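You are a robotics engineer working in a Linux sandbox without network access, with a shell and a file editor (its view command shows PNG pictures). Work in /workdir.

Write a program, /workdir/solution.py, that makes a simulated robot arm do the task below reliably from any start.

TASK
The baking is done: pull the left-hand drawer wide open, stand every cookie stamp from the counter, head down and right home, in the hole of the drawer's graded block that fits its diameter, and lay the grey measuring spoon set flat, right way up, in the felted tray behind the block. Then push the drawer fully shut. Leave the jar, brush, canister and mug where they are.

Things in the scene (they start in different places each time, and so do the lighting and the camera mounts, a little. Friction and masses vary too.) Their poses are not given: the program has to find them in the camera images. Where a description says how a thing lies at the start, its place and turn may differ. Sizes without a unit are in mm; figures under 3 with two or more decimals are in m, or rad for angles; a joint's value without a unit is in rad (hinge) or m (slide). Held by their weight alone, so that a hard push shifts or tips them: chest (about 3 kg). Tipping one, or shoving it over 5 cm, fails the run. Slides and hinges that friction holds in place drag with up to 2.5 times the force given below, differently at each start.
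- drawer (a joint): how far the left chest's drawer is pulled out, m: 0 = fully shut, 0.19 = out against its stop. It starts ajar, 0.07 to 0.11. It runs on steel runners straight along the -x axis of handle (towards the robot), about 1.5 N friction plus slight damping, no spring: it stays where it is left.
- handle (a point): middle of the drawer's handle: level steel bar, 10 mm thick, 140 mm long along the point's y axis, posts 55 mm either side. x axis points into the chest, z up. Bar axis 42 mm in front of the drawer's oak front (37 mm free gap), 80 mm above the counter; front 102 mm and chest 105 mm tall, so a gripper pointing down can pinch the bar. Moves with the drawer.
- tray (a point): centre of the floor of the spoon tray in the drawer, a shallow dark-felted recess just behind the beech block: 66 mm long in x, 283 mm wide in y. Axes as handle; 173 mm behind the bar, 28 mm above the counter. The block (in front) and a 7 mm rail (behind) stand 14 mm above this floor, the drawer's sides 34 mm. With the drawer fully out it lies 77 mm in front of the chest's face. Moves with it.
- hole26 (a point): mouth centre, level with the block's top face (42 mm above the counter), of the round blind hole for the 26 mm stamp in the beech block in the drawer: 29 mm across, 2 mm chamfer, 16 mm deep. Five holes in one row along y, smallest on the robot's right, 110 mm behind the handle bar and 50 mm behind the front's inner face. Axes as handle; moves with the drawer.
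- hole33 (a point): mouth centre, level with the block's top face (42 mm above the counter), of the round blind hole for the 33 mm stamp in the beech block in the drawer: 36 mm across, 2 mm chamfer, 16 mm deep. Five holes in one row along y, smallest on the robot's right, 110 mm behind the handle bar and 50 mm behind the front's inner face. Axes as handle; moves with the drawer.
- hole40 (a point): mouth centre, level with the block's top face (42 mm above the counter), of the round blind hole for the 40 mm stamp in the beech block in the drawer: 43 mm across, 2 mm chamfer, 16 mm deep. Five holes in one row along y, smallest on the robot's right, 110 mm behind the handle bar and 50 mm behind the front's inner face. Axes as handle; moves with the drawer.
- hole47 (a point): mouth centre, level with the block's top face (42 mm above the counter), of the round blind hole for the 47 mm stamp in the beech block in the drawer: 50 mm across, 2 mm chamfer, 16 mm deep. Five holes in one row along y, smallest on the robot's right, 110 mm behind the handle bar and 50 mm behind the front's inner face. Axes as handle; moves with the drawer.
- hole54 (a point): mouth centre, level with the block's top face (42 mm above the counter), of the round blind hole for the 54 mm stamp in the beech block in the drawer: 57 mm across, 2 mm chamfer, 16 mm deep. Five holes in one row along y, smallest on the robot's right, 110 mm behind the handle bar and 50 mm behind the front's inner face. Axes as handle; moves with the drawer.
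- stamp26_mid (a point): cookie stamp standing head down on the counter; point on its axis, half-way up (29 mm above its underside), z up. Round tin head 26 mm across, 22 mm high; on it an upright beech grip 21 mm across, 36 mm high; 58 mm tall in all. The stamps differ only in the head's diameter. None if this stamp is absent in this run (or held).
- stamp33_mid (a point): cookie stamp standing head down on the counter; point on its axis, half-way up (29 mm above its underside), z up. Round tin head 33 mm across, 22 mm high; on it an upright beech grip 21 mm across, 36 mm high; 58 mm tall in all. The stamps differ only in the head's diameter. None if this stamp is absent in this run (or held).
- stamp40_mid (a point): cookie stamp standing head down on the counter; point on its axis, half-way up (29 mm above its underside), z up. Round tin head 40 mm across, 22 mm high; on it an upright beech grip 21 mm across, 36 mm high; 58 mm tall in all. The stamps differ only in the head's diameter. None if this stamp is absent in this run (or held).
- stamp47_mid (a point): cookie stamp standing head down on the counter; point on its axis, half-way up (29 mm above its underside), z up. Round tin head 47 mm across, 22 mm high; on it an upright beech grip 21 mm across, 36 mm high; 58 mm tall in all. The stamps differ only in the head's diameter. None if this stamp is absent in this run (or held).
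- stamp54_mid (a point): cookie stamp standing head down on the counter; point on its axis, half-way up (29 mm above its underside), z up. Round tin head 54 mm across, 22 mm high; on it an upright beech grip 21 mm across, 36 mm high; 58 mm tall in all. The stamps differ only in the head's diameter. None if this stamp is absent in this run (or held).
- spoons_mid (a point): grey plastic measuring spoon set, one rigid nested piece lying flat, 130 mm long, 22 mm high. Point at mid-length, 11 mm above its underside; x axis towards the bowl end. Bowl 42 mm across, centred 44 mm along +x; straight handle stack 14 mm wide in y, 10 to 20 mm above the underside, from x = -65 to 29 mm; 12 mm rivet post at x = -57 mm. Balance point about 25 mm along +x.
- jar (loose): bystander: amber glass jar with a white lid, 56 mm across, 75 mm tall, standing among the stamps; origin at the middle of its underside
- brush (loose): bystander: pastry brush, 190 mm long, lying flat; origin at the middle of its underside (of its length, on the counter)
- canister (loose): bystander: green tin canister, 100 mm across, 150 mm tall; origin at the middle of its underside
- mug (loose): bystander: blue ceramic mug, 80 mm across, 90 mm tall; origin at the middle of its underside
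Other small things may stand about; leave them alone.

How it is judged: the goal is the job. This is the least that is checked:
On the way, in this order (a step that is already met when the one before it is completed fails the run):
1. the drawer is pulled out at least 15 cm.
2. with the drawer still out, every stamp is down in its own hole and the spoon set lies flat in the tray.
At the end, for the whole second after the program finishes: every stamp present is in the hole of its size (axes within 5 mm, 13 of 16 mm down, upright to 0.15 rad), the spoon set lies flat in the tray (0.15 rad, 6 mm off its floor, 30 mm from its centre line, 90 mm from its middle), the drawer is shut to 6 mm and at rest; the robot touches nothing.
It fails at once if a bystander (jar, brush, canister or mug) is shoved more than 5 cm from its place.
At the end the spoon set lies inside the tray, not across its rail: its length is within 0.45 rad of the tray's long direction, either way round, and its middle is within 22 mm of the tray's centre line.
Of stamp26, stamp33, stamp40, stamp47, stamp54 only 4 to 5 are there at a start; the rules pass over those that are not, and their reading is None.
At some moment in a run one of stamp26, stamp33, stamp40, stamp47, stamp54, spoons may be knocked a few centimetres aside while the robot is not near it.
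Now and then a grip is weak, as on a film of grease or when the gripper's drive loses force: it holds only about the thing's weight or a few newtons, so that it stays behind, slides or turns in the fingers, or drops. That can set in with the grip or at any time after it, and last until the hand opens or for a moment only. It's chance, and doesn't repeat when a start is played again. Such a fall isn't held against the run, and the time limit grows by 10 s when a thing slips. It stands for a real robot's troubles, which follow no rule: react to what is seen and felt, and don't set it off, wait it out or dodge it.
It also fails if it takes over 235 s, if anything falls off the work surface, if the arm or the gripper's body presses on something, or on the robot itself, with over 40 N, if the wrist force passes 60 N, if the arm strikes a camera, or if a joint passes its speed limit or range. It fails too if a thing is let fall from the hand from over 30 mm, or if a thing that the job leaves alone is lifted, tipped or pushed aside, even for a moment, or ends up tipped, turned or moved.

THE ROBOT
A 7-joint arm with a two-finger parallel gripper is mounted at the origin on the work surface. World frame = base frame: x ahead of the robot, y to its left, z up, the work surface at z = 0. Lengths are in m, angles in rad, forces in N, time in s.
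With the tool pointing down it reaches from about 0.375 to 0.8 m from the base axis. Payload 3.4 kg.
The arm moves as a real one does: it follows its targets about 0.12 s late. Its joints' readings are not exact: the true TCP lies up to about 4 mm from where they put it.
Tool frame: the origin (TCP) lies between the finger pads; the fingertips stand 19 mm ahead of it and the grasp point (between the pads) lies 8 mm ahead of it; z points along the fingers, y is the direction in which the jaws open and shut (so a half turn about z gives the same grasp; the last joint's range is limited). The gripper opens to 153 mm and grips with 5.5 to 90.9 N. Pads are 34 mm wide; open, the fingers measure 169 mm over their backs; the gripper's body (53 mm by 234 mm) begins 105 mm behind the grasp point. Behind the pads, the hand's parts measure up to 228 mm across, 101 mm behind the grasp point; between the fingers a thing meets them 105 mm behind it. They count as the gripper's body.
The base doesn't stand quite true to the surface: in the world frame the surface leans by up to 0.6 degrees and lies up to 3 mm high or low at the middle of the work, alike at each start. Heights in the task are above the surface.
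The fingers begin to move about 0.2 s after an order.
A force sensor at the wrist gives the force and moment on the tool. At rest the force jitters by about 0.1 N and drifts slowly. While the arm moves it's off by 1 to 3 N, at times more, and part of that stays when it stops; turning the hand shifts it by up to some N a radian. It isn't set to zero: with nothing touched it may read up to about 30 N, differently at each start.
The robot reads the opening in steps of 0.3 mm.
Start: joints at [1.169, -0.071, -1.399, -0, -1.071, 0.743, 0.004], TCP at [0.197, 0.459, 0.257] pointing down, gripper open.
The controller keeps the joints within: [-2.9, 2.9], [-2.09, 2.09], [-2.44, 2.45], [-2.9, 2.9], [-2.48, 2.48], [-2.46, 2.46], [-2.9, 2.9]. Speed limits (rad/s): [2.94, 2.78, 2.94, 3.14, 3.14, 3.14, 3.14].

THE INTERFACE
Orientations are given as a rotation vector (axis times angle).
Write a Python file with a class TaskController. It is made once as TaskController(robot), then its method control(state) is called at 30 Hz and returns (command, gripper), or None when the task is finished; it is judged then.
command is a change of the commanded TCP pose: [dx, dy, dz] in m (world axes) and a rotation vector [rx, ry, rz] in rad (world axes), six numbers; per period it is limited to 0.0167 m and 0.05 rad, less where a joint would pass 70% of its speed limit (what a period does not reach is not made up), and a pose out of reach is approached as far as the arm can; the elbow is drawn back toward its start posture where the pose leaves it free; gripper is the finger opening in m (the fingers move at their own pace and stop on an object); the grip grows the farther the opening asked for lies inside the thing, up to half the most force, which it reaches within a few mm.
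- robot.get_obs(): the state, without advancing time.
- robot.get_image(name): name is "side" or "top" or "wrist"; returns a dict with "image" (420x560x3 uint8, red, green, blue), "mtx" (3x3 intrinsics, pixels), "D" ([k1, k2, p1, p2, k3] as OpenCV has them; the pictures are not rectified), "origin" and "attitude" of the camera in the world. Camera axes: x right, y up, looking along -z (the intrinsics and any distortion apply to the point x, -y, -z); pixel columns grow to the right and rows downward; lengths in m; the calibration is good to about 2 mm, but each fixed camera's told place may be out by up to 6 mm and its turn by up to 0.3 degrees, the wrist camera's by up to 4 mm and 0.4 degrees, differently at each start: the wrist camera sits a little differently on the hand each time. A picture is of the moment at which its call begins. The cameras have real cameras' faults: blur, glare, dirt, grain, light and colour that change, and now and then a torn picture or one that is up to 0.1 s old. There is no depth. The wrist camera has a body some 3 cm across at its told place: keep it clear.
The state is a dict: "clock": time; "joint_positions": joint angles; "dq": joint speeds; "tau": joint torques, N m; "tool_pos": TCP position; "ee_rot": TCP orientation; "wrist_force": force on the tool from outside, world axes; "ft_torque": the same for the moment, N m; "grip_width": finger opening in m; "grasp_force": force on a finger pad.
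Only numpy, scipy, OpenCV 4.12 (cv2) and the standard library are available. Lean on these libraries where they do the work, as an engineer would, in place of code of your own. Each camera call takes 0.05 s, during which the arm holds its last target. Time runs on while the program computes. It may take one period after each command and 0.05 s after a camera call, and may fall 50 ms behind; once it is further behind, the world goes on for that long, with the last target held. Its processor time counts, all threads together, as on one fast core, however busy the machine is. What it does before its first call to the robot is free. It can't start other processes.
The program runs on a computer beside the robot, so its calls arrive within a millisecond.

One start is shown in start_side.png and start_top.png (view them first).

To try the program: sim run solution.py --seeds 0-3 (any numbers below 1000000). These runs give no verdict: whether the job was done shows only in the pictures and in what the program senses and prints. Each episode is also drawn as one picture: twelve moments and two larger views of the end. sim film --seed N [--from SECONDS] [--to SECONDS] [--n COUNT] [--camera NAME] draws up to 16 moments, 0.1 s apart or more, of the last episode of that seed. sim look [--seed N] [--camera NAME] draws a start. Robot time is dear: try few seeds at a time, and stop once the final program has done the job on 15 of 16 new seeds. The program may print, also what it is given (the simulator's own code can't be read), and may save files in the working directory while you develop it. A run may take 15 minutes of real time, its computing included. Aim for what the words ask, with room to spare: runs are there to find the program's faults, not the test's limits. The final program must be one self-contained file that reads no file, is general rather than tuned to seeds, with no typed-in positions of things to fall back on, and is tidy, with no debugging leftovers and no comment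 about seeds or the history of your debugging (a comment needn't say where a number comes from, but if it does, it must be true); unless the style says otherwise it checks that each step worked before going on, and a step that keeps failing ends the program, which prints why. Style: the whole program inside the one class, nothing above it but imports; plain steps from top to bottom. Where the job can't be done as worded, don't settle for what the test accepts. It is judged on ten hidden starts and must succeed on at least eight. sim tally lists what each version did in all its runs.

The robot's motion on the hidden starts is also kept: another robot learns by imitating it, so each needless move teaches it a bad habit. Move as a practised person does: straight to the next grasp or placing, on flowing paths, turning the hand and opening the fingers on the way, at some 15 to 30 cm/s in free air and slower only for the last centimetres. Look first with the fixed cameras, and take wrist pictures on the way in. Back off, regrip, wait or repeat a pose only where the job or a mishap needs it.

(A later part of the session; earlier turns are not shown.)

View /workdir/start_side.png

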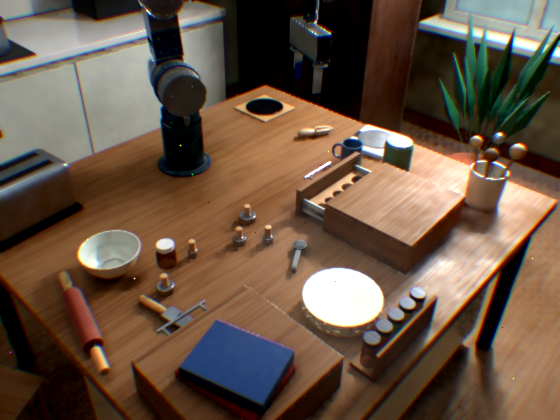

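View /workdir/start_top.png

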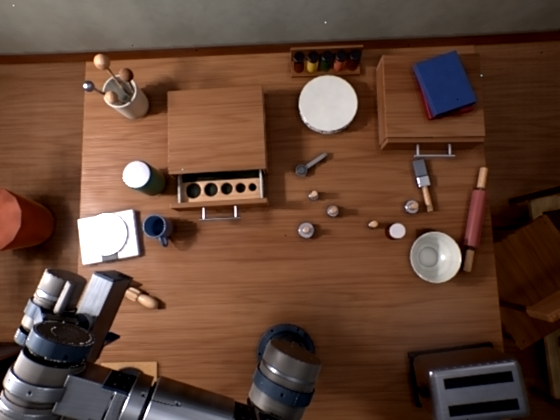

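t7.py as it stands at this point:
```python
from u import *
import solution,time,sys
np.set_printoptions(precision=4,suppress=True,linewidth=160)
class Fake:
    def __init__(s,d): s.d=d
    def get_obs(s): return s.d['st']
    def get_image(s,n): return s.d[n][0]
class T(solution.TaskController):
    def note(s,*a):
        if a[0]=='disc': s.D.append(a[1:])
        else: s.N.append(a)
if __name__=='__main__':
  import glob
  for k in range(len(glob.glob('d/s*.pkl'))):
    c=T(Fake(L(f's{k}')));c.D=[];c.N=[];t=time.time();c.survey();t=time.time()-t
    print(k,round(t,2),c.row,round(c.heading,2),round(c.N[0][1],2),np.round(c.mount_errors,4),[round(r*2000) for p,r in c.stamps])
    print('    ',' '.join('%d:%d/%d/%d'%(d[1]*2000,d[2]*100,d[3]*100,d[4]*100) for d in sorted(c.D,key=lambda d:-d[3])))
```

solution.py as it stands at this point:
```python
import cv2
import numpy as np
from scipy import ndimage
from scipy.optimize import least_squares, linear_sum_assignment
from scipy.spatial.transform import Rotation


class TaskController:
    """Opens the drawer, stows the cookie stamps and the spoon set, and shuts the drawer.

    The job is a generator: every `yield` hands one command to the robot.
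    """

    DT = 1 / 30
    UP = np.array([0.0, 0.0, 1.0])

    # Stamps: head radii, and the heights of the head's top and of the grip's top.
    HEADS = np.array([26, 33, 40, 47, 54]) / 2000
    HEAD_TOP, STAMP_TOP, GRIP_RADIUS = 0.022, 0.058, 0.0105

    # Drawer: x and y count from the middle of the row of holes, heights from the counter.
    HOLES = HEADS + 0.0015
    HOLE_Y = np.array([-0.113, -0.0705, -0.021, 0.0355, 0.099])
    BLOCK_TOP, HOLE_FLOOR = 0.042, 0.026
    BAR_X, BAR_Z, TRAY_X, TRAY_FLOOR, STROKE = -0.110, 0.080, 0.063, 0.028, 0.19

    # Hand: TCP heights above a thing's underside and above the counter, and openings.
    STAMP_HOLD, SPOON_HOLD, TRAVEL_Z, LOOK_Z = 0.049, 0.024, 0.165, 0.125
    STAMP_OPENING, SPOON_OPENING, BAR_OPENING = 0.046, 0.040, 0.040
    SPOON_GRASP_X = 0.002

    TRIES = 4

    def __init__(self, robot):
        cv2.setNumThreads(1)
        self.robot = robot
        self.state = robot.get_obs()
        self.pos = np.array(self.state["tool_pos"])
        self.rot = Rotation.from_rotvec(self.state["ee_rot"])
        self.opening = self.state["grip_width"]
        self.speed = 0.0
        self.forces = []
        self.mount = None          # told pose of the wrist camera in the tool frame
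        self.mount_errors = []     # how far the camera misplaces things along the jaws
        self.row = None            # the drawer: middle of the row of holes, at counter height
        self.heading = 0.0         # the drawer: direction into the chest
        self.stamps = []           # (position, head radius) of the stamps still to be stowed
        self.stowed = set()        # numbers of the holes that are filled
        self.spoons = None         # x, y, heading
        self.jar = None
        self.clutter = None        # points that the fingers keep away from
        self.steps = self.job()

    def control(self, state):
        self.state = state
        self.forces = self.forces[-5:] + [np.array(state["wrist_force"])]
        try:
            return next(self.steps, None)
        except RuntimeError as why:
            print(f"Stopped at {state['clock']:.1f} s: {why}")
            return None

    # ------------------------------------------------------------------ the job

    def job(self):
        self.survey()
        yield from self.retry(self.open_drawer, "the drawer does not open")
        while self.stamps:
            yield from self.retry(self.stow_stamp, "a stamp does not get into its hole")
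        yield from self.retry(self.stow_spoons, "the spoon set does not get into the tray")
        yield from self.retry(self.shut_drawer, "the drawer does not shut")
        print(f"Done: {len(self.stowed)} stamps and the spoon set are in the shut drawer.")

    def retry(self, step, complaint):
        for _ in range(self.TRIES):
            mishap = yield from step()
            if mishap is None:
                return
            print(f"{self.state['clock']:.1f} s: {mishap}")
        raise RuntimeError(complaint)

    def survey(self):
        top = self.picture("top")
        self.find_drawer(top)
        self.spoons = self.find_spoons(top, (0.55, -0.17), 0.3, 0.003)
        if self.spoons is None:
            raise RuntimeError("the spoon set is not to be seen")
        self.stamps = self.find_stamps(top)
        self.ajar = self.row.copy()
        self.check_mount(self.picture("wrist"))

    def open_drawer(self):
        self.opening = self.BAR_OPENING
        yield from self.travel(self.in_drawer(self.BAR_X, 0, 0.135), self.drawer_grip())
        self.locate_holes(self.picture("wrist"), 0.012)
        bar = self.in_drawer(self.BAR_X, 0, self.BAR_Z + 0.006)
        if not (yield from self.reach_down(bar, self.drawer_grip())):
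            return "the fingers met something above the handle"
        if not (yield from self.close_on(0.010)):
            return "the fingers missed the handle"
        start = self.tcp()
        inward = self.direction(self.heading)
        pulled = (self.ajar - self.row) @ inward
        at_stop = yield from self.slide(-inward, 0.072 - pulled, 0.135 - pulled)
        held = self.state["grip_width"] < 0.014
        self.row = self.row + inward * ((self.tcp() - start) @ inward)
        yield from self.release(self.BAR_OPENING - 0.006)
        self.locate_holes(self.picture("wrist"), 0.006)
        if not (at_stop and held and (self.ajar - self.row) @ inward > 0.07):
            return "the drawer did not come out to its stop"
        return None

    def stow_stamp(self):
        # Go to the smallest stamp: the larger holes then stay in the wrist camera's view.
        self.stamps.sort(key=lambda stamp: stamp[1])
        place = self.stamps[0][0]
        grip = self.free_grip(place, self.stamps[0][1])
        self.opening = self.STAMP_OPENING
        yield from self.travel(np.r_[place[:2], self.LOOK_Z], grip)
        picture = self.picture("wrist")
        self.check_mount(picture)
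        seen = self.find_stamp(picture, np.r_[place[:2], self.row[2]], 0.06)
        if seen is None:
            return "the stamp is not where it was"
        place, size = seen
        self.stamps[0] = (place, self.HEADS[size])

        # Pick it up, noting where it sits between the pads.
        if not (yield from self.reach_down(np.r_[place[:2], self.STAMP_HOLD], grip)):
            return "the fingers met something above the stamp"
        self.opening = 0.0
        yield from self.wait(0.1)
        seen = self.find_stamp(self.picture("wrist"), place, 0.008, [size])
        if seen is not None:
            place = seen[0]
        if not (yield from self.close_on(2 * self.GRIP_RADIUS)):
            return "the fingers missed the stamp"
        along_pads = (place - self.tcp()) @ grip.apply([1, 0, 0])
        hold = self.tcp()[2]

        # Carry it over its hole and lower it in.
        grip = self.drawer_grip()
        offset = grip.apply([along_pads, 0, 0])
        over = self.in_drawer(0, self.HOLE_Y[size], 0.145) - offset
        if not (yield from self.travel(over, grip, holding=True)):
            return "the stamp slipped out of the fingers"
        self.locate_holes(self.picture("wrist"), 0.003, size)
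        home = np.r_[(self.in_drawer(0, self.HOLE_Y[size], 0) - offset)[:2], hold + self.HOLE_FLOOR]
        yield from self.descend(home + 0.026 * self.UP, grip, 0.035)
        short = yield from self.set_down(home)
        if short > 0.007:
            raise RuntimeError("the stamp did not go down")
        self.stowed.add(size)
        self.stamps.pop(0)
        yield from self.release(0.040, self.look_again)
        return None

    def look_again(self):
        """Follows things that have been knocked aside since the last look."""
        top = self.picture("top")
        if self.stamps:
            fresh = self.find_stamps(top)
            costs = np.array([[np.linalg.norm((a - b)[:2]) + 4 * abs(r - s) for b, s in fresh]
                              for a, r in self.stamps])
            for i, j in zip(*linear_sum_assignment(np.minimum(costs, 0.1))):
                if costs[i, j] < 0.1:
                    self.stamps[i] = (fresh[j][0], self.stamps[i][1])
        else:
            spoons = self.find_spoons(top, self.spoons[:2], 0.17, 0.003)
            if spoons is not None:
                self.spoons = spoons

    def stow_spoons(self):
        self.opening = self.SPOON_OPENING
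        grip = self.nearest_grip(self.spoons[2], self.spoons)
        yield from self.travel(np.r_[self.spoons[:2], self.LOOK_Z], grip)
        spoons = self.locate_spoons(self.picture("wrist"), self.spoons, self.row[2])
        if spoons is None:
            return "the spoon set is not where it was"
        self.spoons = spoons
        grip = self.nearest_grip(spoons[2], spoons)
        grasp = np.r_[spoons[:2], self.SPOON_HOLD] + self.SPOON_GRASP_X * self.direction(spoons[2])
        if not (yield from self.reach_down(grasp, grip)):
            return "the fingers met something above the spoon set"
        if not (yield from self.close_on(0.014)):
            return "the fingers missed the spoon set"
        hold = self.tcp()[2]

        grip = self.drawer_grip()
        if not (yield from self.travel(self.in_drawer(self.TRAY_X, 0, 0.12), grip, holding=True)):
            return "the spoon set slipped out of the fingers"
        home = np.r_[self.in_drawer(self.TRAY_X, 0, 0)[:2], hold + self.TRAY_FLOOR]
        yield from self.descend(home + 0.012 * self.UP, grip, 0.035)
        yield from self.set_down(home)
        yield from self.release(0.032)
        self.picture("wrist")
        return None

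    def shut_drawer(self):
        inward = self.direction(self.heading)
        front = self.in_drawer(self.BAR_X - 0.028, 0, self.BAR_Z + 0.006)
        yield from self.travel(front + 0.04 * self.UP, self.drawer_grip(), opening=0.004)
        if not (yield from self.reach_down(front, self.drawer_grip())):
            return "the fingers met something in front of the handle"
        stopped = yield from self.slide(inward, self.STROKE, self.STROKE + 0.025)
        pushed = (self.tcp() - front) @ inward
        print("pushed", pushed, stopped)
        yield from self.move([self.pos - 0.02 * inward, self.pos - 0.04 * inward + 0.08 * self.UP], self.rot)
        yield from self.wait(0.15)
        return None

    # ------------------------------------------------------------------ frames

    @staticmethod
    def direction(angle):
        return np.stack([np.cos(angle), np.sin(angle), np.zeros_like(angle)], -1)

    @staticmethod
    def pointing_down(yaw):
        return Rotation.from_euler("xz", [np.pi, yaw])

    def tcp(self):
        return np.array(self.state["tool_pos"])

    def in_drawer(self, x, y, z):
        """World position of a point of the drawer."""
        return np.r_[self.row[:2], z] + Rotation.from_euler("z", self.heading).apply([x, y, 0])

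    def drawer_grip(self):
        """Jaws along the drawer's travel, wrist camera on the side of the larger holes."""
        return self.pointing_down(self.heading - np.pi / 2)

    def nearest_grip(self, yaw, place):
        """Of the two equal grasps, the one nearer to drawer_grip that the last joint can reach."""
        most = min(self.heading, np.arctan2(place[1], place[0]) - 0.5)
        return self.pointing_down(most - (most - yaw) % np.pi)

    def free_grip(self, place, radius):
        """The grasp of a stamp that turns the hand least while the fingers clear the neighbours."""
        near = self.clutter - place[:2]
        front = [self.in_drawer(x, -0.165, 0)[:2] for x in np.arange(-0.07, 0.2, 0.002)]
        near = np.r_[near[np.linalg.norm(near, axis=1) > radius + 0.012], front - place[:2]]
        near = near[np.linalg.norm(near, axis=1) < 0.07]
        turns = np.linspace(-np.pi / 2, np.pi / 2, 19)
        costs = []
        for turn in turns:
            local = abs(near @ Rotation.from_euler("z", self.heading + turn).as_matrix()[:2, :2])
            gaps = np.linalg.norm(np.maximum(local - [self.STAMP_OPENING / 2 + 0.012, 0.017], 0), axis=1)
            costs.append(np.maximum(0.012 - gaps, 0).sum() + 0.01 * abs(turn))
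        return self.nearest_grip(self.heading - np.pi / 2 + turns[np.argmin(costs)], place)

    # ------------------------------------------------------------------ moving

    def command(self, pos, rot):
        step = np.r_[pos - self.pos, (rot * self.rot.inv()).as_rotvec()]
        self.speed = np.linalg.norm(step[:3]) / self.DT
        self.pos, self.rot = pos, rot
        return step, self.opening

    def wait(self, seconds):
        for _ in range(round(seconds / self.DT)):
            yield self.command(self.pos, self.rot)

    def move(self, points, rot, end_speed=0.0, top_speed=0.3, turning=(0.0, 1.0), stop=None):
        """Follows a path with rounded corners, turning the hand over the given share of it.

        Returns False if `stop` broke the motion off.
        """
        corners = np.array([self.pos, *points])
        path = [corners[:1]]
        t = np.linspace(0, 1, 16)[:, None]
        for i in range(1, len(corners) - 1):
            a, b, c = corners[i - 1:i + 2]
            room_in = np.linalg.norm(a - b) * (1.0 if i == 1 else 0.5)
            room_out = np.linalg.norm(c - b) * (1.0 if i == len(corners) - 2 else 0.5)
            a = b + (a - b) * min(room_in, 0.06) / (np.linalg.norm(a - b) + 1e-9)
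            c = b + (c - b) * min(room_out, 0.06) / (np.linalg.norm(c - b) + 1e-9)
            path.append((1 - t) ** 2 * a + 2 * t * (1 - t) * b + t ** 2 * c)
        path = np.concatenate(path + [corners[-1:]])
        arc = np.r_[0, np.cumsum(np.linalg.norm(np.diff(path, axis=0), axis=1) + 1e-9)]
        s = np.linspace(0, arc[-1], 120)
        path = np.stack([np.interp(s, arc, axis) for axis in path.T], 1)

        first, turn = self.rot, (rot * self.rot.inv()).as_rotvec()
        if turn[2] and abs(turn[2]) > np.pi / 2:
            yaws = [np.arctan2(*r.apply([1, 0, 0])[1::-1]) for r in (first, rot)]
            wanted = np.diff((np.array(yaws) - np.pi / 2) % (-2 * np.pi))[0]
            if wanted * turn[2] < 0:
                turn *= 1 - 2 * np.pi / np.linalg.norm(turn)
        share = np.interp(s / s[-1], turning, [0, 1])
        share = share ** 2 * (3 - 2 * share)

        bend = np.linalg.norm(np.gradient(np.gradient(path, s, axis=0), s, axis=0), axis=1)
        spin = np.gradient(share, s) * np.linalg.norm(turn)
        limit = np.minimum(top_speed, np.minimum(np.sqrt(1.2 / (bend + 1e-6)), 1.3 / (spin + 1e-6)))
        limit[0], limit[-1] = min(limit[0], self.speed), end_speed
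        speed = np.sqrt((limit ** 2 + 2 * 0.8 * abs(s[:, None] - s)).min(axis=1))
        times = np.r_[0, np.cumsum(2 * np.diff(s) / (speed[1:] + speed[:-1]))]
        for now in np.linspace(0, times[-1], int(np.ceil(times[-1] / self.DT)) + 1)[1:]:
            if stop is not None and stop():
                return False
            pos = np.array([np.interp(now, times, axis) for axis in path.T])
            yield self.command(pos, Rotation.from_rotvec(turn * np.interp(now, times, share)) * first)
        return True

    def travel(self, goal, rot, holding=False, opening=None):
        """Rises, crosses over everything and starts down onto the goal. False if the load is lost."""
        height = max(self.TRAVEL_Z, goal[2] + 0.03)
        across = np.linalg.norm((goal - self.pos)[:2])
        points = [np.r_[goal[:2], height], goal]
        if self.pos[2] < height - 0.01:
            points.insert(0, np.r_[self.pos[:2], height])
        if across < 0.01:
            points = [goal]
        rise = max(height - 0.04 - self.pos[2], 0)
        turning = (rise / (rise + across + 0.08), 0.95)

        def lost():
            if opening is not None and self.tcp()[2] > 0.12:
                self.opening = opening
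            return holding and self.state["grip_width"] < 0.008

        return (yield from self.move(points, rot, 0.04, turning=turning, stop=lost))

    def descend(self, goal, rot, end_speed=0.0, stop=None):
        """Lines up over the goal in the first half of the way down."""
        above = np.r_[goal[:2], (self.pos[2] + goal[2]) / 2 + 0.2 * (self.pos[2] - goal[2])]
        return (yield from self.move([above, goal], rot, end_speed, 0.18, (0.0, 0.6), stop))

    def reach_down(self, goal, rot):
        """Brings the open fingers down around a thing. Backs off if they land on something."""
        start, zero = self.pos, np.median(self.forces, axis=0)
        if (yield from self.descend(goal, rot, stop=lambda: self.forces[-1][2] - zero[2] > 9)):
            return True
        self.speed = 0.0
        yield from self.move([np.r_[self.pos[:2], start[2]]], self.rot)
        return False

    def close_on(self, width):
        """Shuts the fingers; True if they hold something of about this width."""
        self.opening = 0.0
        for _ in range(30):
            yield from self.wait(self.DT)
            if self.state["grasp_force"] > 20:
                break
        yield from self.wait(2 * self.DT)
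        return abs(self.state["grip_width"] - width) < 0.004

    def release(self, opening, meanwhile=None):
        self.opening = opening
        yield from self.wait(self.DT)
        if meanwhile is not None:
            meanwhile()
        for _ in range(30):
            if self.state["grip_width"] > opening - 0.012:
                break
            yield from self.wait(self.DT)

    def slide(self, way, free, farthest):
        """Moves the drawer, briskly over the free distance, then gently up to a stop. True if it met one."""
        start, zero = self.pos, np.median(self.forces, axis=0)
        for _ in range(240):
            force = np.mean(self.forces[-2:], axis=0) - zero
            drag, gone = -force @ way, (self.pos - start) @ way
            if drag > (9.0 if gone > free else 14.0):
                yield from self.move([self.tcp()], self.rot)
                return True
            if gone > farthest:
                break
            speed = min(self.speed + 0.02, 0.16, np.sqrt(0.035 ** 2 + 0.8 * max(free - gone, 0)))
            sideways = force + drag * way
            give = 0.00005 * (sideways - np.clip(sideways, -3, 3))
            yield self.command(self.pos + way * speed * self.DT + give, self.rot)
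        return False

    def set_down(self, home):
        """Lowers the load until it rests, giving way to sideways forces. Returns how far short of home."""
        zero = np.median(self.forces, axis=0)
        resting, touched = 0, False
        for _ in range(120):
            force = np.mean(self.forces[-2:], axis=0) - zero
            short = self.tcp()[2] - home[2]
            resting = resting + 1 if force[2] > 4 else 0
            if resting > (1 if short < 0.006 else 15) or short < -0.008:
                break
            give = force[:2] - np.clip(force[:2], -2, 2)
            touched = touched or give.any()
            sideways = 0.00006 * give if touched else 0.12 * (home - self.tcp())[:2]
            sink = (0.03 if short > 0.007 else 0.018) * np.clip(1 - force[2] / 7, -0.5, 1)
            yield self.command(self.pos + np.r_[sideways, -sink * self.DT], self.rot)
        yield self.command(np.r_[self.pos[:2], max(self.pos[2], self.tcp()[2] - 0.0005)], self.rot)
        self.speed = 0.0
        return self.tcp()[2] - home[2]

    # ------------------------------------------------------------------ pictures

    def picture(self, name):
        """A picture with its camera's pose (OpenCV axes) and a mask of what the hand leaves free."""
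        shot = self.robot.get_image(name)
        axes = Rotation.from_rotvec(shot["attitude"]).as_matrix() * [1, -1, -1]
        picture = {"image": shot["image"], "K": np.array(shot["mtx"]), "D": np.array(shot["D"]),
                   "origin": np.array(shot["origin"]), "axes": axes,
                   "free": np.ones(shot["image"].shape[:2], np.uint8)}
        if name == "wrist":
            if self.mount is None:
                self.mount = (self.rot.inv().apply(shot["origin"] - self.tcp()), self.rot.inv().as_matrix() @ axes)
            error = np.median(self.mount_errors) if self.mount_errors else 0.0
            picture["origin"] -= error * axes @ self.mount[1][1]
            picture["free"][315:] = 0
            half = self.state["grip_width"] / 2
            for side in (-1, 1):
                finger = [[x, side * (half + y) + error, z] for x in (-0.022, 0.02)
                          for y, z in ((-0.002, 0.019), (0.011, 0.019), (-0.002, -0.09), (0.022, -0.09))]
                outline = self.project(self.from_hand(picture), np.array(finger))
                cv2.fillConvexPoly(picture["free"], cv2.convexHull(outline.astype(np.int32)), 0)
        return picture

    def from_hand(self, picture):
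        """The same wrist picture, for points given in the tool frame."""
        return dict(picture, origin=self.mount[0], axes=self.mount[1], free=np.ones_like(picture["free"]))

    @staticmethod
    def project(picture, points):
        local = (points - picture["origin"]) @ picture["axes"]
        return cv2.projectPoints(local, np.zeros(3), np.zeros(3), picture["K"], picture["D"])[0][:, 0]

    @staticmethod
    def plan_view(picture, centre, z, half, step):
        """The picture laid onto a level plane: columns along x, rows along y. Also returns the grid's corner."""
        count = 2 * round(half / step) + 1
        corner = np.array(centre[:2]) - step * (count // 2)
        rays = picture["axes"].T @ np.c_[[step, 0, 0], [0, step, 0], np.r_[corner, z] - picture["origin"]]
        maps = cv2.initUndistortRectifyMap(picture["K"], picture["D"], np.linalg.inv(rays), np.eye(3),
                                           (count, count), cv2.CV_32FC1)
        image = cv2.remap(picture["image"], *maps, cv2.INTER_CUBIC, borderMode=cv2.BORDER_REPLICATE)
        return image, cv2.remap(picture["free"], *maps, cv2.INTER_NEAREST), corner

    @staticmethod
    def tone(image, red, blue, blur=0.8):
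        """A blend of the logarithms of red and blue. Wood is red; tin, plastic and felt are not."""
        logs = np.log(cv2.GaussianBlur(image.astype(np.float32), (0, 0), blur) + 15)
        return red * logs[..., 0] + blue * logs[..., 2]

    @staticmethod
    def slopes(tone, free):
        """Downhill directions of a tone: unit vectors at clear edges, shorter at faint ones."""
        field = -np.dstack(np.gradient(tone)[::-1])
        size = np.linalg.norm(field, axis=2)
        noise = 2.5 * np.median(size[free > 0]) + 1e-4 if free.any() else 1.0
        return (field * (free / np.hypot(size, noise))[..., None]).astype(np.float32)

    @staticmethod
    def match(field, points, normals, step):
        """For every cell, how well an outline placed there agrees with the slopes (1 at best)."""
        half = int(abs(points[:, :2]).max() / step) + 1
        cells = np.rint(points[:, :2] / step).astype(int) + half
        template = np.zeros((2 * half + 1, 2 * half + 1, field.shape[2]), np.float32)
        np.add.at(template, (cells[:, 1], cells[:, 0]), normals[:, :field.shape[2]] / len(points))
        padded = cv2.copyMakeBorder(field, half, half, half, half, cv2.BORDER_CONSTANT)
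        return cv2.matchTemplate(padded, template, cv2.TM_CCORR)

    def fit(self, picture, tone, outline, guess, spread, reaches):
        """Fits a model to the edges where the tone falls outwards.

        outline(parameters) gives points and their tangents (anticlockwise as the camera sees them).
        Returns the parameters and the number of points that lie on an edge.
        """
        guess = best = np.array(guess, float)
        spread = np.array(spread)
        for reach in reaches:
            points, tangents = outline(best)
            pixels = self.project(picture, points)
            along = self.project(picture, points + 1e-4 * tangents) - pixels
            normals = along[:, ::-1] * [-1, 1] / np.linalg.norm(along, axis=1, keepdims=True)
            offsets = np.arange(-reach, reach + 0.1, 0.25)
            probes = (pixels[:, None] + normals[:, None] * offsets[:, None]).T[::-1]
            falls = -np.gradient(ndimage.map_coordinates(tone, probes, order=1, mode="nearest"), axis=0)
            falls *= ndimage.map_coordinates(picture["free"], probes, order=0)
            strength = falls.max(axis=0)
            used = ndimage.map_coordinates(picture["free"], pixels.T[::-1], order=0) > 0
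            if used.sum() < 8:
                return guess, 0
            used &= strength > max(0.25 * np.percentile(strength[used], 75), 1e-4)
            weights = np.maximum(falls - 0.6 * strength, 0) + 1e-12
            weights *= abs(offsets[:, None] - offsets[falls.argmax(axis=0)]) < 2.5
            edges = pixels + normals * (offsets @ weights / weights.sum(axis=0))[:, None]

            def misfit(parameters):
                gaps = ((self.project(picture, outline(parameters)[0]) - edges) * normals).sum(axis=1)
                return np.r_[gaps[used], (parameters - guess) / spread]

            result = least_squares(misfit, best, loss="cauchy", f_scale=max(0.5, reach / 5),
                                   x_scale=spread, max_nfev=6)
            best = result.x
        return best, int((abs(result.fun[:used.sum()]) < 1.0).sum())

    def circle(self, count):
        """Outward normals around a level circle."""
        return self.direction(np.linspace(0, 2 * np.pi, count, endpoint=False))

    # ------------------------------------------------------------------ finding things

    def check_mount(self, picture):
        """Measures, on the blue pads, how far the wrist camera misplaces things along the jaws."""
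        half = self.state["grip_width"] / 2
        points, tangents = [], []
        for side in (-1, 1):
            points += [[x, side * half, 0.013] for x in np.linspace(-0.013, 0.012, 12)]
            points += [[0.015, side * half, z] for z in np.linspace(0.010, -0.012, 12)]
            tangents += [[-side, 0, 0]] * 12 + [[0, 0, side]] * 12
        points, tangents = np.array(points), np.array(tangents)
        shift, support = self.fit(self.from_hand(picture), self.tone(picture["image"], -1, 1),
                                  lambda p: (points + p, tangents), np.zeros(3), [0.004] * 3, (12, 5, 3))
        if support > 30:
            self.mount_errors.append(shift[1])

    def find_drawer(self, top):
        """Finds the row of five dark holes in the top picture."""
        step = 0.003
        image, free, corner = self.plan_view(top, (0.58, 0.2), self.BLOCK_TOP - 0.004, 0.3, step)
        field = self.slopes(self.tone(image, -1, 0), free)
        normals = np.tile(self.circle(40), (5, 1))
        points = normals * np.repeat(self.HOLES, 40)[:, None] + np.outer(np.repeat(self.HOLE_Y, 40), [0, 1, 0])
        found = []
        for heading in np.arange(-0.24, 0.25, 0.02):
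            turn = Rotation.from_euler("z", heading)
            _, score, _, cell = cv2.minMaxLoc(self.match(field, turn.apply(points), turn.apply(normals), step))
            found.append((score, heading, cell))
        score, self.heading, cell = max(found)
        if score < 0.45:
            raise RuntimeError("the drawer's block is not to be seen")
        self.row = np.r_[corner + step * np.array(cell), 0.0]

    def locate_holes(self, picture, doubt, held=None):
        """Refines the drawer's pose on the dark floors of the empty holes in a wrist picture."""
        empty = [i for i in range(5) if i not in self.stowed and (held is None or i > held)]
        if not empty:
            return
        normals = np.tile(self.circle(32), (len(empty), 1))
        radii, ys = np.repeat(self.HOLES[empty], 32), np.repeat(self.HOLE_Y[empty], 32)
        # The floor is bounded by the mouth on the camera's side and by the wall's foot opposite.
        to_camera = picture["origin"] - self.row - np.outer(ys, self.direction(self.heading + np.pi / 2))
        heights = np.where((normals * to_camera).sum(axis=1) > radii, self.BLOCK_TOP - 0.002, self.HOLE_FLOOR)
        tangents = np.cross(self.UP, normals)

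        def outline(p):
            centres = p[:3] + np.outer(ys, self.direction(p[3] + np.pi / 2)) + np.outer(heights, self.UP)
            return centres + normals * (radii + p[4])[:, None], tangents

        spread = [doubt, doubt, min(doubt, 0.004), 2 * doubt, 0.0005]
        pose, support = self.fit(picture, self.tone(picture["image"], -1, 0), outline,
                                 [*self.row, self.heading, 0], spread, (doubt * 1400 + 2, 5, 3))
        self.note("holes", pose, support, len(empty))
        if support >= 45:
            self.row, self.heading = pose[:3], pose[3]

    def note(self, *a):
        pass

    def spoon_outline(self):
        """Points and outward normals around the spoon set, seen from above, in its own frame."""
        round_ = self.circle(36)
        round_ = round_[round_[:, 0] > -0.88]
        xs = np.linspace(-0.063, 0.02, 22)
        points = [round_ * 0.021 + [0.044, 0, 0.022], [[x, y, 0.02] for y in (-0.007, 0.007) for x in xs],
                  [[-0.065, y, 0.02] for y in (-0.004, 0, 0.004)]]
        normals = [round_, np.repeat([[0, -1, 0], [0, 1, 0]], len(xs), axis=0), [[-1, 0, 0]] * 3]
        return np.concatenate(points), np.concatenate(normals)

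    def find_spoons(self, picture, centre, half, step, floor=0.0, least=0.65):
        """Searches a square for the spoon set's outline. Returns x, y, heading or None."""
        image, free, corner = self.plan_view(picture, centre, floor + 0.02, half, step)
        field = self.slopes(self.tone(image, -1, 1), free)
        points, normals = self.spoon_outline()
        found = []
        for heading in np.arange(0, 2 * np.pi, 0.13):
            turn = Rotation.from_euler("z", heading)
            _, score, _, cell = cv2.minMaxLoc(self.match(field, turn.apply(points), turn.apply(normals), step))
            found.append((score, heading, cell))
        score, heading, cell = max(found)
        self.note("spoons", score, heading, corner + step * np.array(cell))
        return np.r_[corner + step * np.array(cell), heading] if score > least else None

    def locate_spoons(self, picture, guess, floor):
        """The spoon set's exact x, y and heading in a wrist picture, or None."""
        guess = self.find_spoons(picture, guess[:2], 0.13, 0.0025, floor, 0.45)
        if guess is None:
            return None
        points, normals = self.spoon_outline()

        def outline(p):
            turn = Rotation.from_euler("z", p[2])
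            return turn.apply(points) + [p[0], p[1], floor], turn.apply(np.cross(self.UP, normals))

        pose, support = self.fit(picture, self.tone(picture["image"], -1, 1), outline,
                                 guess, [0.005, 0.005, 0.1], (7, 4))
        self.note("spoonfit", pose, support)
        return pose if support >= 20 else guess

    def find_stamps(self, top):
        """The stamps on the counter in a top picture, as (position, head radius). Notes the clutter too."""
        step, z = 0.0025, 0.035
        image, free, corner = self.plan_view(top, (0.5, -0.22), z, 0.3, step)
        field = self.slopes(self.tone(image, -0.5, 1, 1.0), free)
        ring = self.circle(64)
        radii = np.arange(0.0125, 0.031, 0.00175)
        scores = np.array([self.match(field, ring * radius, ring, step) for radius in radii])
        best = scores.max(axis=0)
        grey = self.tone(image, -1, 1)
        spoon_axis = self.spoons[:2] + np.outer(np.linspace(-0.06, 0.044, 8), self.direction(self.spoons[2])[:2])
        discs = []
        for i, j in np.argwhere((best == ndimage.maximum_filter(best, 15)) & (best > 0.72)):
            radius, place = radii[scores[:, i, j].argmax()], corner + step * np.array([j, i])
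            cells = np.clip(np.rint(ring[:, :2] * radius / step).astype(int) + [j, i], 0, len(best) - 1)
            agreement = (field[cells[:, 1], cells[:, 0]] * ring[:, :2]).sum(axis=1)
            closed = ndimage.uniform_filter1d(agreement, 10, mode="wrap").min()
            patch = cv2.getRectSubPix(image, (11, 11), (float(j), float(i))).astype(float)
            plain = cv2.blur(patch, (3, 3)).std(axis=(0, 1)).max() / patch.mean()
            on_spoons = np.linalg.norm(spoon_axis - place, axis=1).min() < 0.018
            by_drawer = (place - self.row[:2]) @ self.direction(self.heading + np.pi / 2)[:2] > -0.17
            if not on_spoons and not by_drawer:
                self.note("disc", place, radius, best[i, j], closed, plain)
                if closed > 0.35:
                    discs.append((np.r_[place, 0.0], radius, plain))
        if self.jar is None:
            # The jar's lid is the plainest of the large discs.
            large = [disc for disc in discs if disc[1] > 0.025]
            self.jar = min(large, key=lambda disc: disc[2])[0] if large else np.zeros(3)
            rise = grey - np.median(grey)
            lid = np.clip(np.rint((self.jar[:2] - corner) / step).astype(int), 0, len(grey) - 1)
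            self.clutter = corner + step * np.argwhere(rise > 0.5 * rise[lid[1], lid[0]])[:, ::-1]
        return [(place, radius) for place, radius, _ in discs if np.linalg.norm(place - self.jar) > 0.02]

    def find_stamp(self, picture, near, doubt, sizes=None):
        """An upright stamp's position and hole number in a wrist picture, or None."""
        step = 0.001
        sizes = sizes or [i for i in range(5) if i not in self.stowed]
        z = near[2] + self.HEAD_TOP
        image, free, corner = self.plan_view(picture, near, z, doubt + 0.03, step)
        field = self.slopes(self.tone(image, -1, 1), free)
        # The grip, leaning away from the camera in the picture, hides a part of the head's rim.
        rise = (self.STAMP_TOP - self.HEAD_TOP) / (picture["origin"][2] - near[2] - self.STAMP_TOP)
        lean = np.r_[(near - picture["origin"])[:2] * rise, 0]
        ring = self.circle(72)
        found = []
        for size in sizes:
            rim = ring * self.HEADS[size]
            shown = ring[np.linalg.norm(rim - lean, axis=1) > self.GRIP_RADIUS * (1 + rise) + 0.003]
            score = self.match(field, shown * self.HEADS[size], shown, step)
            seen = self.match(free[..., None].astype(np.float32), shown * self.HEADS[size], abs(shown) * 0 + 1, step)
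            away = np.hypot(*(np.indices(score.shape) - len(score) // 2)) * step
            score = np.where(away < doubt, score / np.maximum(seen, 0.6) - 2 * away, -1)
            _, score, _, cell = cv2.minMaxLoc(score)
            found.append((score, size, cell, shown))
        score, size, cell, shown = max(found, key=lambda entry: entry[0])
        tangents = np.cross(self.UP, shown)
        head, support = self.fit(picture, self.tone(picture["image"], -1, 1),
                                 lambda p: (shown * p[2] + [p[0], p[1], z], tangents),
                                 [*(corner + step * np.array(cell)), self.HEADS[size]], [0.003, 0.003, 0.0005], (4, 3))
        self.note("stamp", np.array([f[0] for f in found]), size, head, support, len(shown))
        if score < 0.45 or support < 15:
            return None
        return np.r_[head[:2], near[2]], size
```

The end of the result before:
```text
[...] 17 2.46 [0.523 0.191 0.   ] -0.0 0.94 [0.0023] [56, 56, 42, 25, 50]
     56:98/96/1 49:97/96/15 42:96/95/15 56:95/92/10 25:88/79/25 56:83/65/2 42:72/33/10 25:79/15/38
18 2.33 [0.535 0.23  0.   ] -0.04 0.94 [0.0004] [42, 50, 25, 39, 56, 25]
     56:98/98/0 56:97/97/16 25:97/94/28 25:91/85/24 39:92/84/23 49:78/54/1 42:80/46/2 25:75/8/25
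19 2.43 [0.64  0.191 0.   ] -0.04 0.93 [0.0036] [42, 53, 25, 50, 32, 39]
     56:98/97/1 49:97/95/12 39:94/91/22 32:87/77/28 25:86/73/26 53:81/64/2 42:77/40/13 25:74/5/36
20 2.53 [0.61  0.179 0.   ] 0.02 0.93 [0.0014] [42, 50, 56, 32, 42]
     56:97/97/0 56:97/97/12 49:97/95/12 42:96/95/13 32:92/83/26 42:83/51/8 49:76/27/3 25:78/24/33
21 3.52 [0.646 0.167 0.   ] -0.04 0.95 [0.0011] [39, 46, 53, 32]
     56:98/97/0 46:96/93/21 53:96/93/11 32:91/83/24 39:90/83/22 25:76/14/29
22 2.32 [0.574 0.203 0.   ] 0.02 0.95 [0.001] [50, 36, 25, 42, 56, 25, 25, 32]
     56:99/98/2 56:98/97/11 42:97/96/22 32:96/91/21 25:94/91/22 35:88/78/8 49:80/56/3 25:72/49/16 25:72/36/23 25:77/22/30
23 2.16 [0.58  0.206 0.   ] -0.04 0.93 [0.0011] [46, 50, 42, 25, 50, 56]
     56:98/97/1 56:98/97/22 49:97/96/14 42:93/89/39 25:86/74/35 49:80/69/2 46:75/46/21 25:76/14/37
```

```bash
cd /workdir; cat > t8.py <<'E'
from t7 import *
import cProfile,pstats
c=T(Fake(L('s0')));c.D=[];c.N=[]
cProfile.run('c.survey()','/tmp/p');pstats.Stats('/tmp/p').sort_stats('tottime').print_stats(8)
import scipy.fft as F
a=np.random.rand(256,256).astype(np.complex64);t=time.time()
for i in range(20):F.ifft2(F.fft2(a)*a)
print((time.time()-t)/20)
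a=np.random.rand(256,256,2).astype(np.float32);t=time.time()
for i in range(20):cv2.dft(cv2.dft(a))
print((time.time()-t)/20)
E
python3 t8.py | tail -18
```

```text
         11669 function calls (11600 primitive calls) in 2.311 seconds

   Ordered by: internal time
   List reduced from 368 to 8 due to restriction <8>

   ncalls  tottime  percall  cumtime  percall filename:lineno(function)
       85    2.187    0.026    2.187    0.026 {matchTemplate}
       85    0.015    0.000    0.015    0.000 {copyMakeBorder}
       61    0.012    0.000    0.012    0.000 {projectPoints}
        1    0.009    0.009    0.684    0.684 /workdir/solution.py:517(find_drawer)
        1    0.009    0.009    1.055    1.055 /workdir/solution.py:570(find_spoons)
        5    0.007    0.001    0.014    0.003 /workdir/solution.py:438(tone)
      399    0.005    0.000    0.005    0.000 {method 'reduce' of 'numpy.ufunc' objects}
        5    0.005    0.001    0.005    0.001 {GaussianBlur}


0.0009576678276062012
0.0004788517951965332
```

```bash
cd /workdir; cat > ed.py <<'E'
import re
def sub(a,b,f='/workdir/solution.py'):
    s=open(f).read(); assert s.count(a)==1,(s.count(a),a); open(f,'w').write(s.replace(a,b))
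def method(name,text,f='/workdir/solution.py'):
    s=open(f).read()
    m=re.search(r'(    @staticmethod\n)?    def %s\(.*?(?=\n    @static|\n    def |\n    # ---|\Z)'%name,s,re.S); assert m,name
    open(f,'w').write(s[:m.start()]+(text.strip('\n')+'\n' if text else '')+s[m.end()+(0 if text else 1):])
E
python3 - <<'E'
from ed import *
sub('from scipy import ndimage','from scipy import fft, ndimage')
method('slopes','''
    @staticmethod
    def slopes(tone, free):
        """Downhill directions of a tone as complex numbers: length 1 at clear edges, less at faint ones."""
        along_y, along_x = np.gradient(-tone)
        field = along_x + 1j * along_y
        noise = 2.5 * np.median(abs(field[free > 0])) + 1e-4 if free.any() else 1.0
        return field * free / np.hypot(abs(field), noise)
''')
method('match','''
    @staticmethod
    def match(field, outlines, step):
        """For each outline (points, normals) and cell, how well it agrees with the slopes there (1 at best)."""
        margin = int(max(abs(points[:, :2]).max() for points, _ in outlines) / step) + 1
        shape = [fft.next_fast_len(len(field) + margin)] * 2
        spectrum = fft.fft2(field.astype(np.complex64), shape)
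        scores = []
        for points, normals in outlines:
            cells = np.rint(points / step).astype(int)
            template = np.zeros(shape, np.complex64)
            np.add.at(template, (cells[:, 1], cells[:, 0]), (normals[:, 0] + 1j * normals[:, 1]) / len(points))
            scores.append(fft.ifft2(spectrum * fft.fft2(template).conj()).real[:len(field), :len(field)])
        return np.array(scores)

    def search(self, picture, centre, z, half, step, blend, points, normals, headings):
        """The best score, and x, y and heading, of a level outline within a square."""
        image, free, corner = self.plan_view(picture, centre, z, half, step)
        turns = [Rotation.from_euler("z", heading) for heading in headings]
        scores = self.match(self.slopes(self.tone(image, *blend), free),
                            [(turn.apply(points), turn.apply(normals)) for turn in turns], step)
        k, i, j = np.unravel_index(scores.argmax(), scores.shape)
        return scores.max(), np.r_[corner + step * np.array([j, i]), headings[k]]
''')
method('find_drawer','''
    def find_drawer(self, top):
        """Finds the row of five dark holes in the top picture."""
        normals = np.tile(self.circle(40), (5, 1))
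        points = normals * np.repeat(self.HOLES, 40)[:, None] + np.outer(np.repeat(self.HOLE_Y, 40), [0, 1, 0])
        score, pose = self.search(top, (0.58, 0.2), self.BLOCK_TOP - 0.004, 0.28, 0.003, (-1, 0),
                                  points, normals, np.arange(-0.24, 0.25, 0.02))
        self.note("drawer", score)
        if score < 0.45:
            raise RuntimeError("the drawer's block is not to be seen")
        self.row, self.heading = np.r_[pose[:2], 0.0], pose[2]
''')
method('find_spoons','''
    def find_spoons(self, picture, centre, half, step, floor=0.0, least=0.7):
        """Searches a square for the spoon set's outline. Returns x, y, heading or None."""
        score, pose = self.search(picture, centre, floor + 0.02, half, step, (-1, 1),
                                  *self.spoon_outline(), np.arange(0, 2 * np.pi, 0.13))
        self.note("spoons", score, pose)
        return pose if score > least else None
''')
sub('np.array([self.match(field, ring * radius, ring, step) for radius in radii])','self.match(field, [(ring * radius, ring) for radius in radii], step)')
sub('''        field = self.slopes(self.tone(image, -0.5, 1, 1.0), free)
''','''        tone = self.tone(image, -0.5, 1, 1.0)
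        field = self.slopes(tone, free)
''')
sub('''            cells = np.clip(np.rint(ring[:, :2] * radius / step).astype(int) + [j, i], 0, len(best) - 1)
            agreement = (field[cells[:, 1], cells[:, 0]] * ring[:, :2]).sum(axis=1)
            closed = ndimage.uniform_filter1d(agreement, 10, mode="wrap").min()
''','''            inside, outside = (ndimage.map_coordinates(tone, (ring[:, 1::-1] * r / step + [i, j]).T, order=1, mode="nearest")
                               for r in (radius - 0.006, radius + 0.009))
            contrast = np.median(inside) - ndimage.uniform_filter1d(outside, 5, mode="wrap")
            closed = contrast.min() / max(np.median(contrast), 0.02)
''')
sub('''            score = self.match(field, shown * self.HEADS[size], shown, step)
            seen = self.match(free[..., None].astype(np.float32), shown * self.HEADS[size], abs(shown) * 0 + 1, step)
''','''            score = self.match(field, [(shown * self.HEADS[size], shown)], step)[0]
            seen = self.match(free, [(shown * self.HEADS[size], np.ones_like(shown))], step)[0]
''')
E
sed -i 's/c.N\[0\]\[1\],2)/c.N[0][1],2),round(c.N[1][1],2)/' t7.py; python3 t7.py
```

```text
0 0.41 [0.535 0.164 0.   ] -0.06 0.96 0.91 [0.0007] [28, 42, 56, 32, 50]
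     56:98/89/20 32:94/89/16 56:97/87/0 42:95/82/14 28:89/80/20 49:96/68/18 46:82/16/12 49:77/-2/13 25:78/-6/29
1 0.28 [0.607 0.179 0.   ] -0.06 0.98 0.93 [0.0015] [25, 36, 56, 50, 42]
     56:98/92/1 42:93/86/18 49:96/83/13 56:96/74/24 25:75/49/31 35:89/47/21 46:78/1/13 53:80/-22/2 25:75/-92/15
2 0.3 [0.619 0.212 0.   ] 0.02 0.98 0.93 [0.0016] [46, 25, 56, 42]
     56:98/95/0 46:95/86/19 42:95/81/21 56:97/68/13 25:94/66/28 25:81/-8/34 56:84/-12/2 46:74/-13/11 25:78/-48/41
3 0.29 [0.595 0.251 0.   ] -0.04 0.98 0.86 [] [36, 50, 56, 25]
     56:96/87/1 56:94/83/21 25:93/79/30 49:94/72/26 35:85/67/25 25:76/-3/35 25:74/-20/92
4 0.26 [0.619 0.137 0.   ] 0.06 0.97 0.92 [0.0033] [56, 32, 36, 46, 25]
     56:97/90/25 56:98/90/0 25:98/88/32 32:79/82/30 35:91/73/33 46:95/69/28 42:80/0/5 25:73/0/42 25:78/-10/27
5 0.18 [0.613 0.194 0.   ] -0.02 0.87 0.93 [-0.0001] [32, 56, 32, 25, 46]
     56:98/92/0 32:95/80/24 56:98/79/22 25:94/73/28 46:97/64/24 32:85/43/3 25:77/-17/28 28:78/-39/63
6 0.18 [0.532 0.209 0.   ] -0.0 0.97 0.89 [0.0007] [56, 46, 36, 25, 42]
     56:96/92/1 35:92/86/18 46:93/84/14 56:95/75/14 42:91/74/15 25:82/72/26 25:74/0/31 42:72/-7/7
7 0.18 [0.61  0.152 0.   ] 0.04 0.99 0.92 [0.0028] [50, 36, 56, 42]
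     35:95/88/18 42:96/88/14 56:98/87/1 49:97/81/20 56:97/77/12 46:75/0/13 25:79/-12/44 56:78/-26/2
8 0.19 [0.574 0.26  0.   ] -0.02 0.98 0.94 [0.0024] [50, 56, 28, 28, 42]
     56:98/91/0 49:97/87/11 42:96/78/25 28:95/77/22 28:94/75/29 56:97/65/36 56:85/-7/1 25:79/-9/34 25:75/-19/43
9 0.18 [0.643 0.137 0.   ] 0.04 0.95 0.88 [-0.0009] [28, 42, 32, 56]
     56:96/85/0 32:91/84/15 42:94/73/10 56:96/72/14 28:82/71/21 42:74/4/6 25:78/-13/27
10 0.18 [0.583 0.131 0.   ] -0.04 0.99 0.94 [0.0042] [56, 25, 32, 42]
     32:94/91/20 56:97/87/10 56:98/85/0 25:88/77/26 42:95/59/15 46:73/-2/16 25:76/-11/32 49:79/-15/2
11 0.2 [0.568 0.2   0.   ] -0.04 1.0 0.92 [-0.0006] [25, 46, 28, 56]
     56:97/87/0 46:94/78/18 28:92/76/19 56:97/75/18 25:95/74/17 25:81/6/20 35:81/1/4 53:82/-4/3 25:74/-24/34
12 0.34 [0.58  0.197 0.   ] -0.04 0.96 0.9 [0.0013] [36, 50, 56, 25, 42]
     49:95/91/14 56:96/86/24 42:95/82/19 56:98/81/0 35:93/78/24 25:94/54/27 39:82/13/3 25:74/-16/29 25:77/-21/85 46:73/-22/3
13 0.18 [0.589 0.233 0.   ] -0.06 0.95 0.94 [0.0046] [46, 36, 25, 42]
     56:98/91/0 46:97/90/17 42:96/88/28 25:89/86/26 35:90/77/34 35:83/15/4 25:78/-6/31 28:75/-17/66 53:80/-20/2 25:72/-22/86
14 0.18 [0.544 0.176 0.   ] -0.02 0.98 0.91 [-0.0014] [56, 25, 32, 42]
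     56:97/90/1 56:96/87/19 32:92/85/23 25:90/84/26 42:94/81/16 39:83/11/6 25:77/0/28 53:75/-26/3
15 0.19 [0.613 0.194 0.   ] 0.04 0.94 0.93 [0.0001] [42, 46, 56, 25]
     56:98/87/0 25:94/81/27 46:95/77/14 56:97/76/25 42:95/63/21 25:77/-2/38 53:79/-4/3 46:78/-9/13 25:74/-31/71
16 0.19 [0.589 0.191 0.   ] -0.02 0.98 0.88 [0.0013] [25, 56, 50, 42]
     56:97/88/1 25:81/80/34 56:95/79/25 49:96/76/25 42:96/38/36 42:81/10/3 25:74/-19/36
17 0.18 [0.523 0.191 0.   ] -0.0 0.98 0.94 [0.0023] [56, 42, 25, 50]
     42:96/81/15 56:98/79/1 49:97/78/15 25:88/76/25 56:95/73/10 56:83/-7/2 25:79/-12/38 42:72/-13/10
18 0.22 [0.535 0.23  0.   ] -0.04 0.96 0.94 [0.0004] [25, 39, 56, 25]
     56:98/97/0 25:91/83/24 56:97/80/16 39:92/77/23 25:97/59/28 42:80/10/2 25:75/-23/25 49:78/-25/1
19 0.19 [0.64  0.191 0.   ] -0.04 0.98 0.93 [0.0036] [25, 50, 32, 39]
     49:97/94/12 56:98/89/1 32:87/82/28 39:94/79/22 25:86/70/26 42:77/4/13 25:74/-13/36 53:81/-21/2
20 0.22 [0.61  0.179 0.   ] 0.02 0.98 0.93 [0.0014] [50, 56, 32, 42]
     56:97/96/0 42:96/91/13 32:92/84/26 49:97/75/12 56:97/70/12 42:83/20/8 25:78/-9/33 49:76/-31/3
21 0.19 [0.646 0.167 0.   ] -0.04 0.99 0.95 [0.0011] [39, 46, 53, 32]
     56:98/90/0 32:91/84/24 39:90/79/22 46:96/78/21 53:96/76/11 25:76/-15/29
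22 0.18 [0.574 0.203 0.   ] 0.02 0.98 0.95 [0.001] [42, 56, 25, 25, 32]
     56:99/90/2 42:97/71/22 25:94/70/22 32:96/67/21 56:98/60/11 25:72/35/16 35:88/21/8 25:77/-9/30 49:80/-13/3 25:72/-20/23
23 0.22 [0.58  0.206 0.   ] -0.04 0.99 0.93 [0.0011] [25, 50, 56]
     25:86/90/35 49:97/90/14 56:98/82/1 56:98/61/22 42:93/29/39 46:75/-1/21 49:80/-7/2 25:76/-9/37
```

```bash
cd /workdir; python3 - <<'E'
from ed import *
sub('''                if closed > 0.35:
                    discs.append((np.r_[place, 0.0], radius, plain))
''','''                if best[i, j] + 0.3 * closed > (0.96 if plain > 0.07 else 1.1):
                    discs.append((np.r_[place, 0.0], radius, plain))
''')
E
cat > dev.py <<'E'
import sys,os,pickle,numpy as np,traceback
sys.path.insert(0,'/workdir')
import solution
np.set_printoptions(precision=4,suppress=True,linewidth=200)
class TaskController(solution.TaskController):
    def __init__(s,r):
        s.pics=[];s.log=[];super().__init__(r)
    def say(s,*a): print('%.2f'%s.state['clock'],*[np.round(x,4) if isinstance(x,(float,np.floating,np.ndarray)) else x for x in a])
    def note(s,*a):
        if a[0]!='disc': s.say(*a)
    def picture(s,n):
        p=super().picture(n);s.pics.append((n,p,s.state,dict(row=s.row,heading=s.heading,stowed=set(s.stowed),stamps=list(s.stamps),spoons=s.spoons)));return p
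    def set_down(s,home,*a):
        t=len(s.log);z=np.median(s.forces,axis=0)
        r=yield from super().set_down(home,*a)
        F=np.array([l[0]['wrist_force'] for l in s.log[t:]])-z
        s.say('SET',(s.tcp()-home)*1e3,'Fmax',abs(F).max(0).round(1),'n',len(F),'w',s.state['grip_width']);return r
    def close_on(s,w):
        r=yield from super().close_on(w);s.say('CLOSE',s.tcp(),s.state['grip_width'],s.state['grasp_force']);return r
    def control(s,st):
        s.log.append((st,s.pos,s.opening))
        try: r=super().control(st)
        except Exception: print(traceback.format_exc());r=None
        if r is None:
            k=0
            while True:
                try: f=open(f'/workdir/d/r{k}.pkl','xb');break
                except FileExistsError: k+=1
            pickle.dump((s.pics,s.log),f);f.close();print('LOG',k,np.round(s.mount_errors,4))
        return r
E
time sim run dev.py --seeds 0-1
```

```text
seed 0: ran (27.57 s, 0.12 s of it while the program computed)
  peaks (forces smoothed over 0.04 s; joint_speed as a share of its limit): {'wrist_N': 10.92, 'joint_speed': 0.33}
  printed:
    0.00 drawer 0.9626
    0.00 spoons 0.9147 [ 0.589 -0.182  3.25 ]
    1.89 holes [ 0.532   0.1557 -0.0022 -0.0521 -0.0011] 76 5
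    2.88 CLOSE [0.4229 0.1621 0.0871] 0.0091 45.4471
    4.97 holes [ 0.4306  0.1623  0.0019 -0.0532 -0.001 ] 87 5
    7.59 stamp [0.9636 0.7987 0.6789 0.566  0.3752] 0 [ 0.4036 -0.4066  0.0128] 37 40
    8.34 stamp [0.9495] 0 [ 0.4043 -0.4072  0.0129] 37 46
    8.69 CLOSE [ 0.4044 -0.4071  0.0501] 0.0202 45.4407
    10.99 holes [ 0.4292  0.162   0.0019 -0.0506 -0.0013] 73 4
    12.74 SET [-1.0048 -0.4158  1.3631] Fmax [ 1.7  2.4 15.7] n 40 w 0.0202
    14.39 stamp [0.9639 0.8165 0.651  0.402 ] 1 [ 0.4222 -0.1597  0.0167] 44 47
    15.14 stamp [0.9683] 1 [ 0.4225 -0.1589  0.0163] 45 48
    15.49 CLOSE [ 0.4234 -0.1599  0.0503] 0.0202 45.4033
    17.12 holes [ 0.4305  0.162   0.0012 -0.0496 -0.0012] 71 3
    19.04 SET [-0.5495 -0.3464  0.5757] Fmax [ 1.9  3.4 16.7] n 45 w 0.0202
    21.43 stamp [0.9684 0.7438 0.4509] 2 [ 0.487  -0.3372  0.0202] 48 54
    22.18 stamp [0.9707] 2 [ 0.487  -0.3358  0.0195] 44 52
    22.52 CLOSE [ 0.488  -0.3377  0.0502] 0.0202 45.4151
    24.89 holes [ 0.4314  0.1624  0.0017 -0.0481 -0.0011] 53 2
    26.27 SET [ 2.2893  1.1863 18.1297] Fmax [ 2.3  2.2 15.4] n 29 w 0.0202
    Stopped at 26.3 s: the stamp did not go down
    LOG 1 [0.0007 0.0011 0.0012 0.001 ]
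seed 1: ran (18.51 s, 0.09 s of it while the program computed)
  peaks (forces smoothed over 0.04 s; joint_speed as a share of its limit): {'wrist_N': 10.69, 'joint_speed': 0.59}
  printed:
    0.00 drawer 0.9701
    0.00 spoons 0.9173 [ 0.655 -0.161  3.77 ]
    2.12 holes [ 0.6255  0.1212 -0.0004  0.0561 -0.0009] 79 5
    3.14 CLOSE [0.5164 0.1152 0.0871] 0.0091 45.4501
    5.08 holes [ 0.5242  0.1165  0.0003  0.0568 -0.0006] 78 5
    6.39 stamp [0.872  0.7487 0.5469 0.5377 0.4354] 0 [ 0.428  -0.0649  0.0141] 39 40
    7.17 stamp [0.8588] 0 [ 0.4271 -0.0637  0.0134] 46 46
    7.53 CLOSE [ 0.4292 -0.065   0.0502] 0.0202 45.4506
    8.82 holes [ 0.5242  0.1162  0.0008  0.0502 -0.0006] 63 4
    10.44 SET [-0.3394  0.4309 -1.1597] Fmax [ 2.9  1.3 11.9] n 36 w 0.0202
    12.56 stamp [0.9496 0.8268 0.5742 0.4809] 1 [ 0.629  -0.3454  0.017 ] 47 47
    13.34 stamp [0.9746] 1 [ 0.629  -0.3446  0.0166] 37 48
    13.69 CLOSE [ 0.6299 -0.3459  0.0502] 0.0202 45.4481
    15.82 holes [ 0.5236  0.1161  0.0026  0.0651 -0.0006] 66 3
    17.21 SET [ 0.6012  0.3381 18.5611] Fmax [ 2.1  1.3 16.4] n 29 w 0.0202
    Stopped at 17.2 s: the stamp did not go down
    LOG 0 [0.0033 0.0031 0.0036]
seed 0 drawn, picture: /workdir/pics/film_31_0.png
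seed 1 drawn, picture: /workdir/pics/film_31_1.png
2 run

real	1m3.238s
user	0m0.071s
sys	0m0.005s
```

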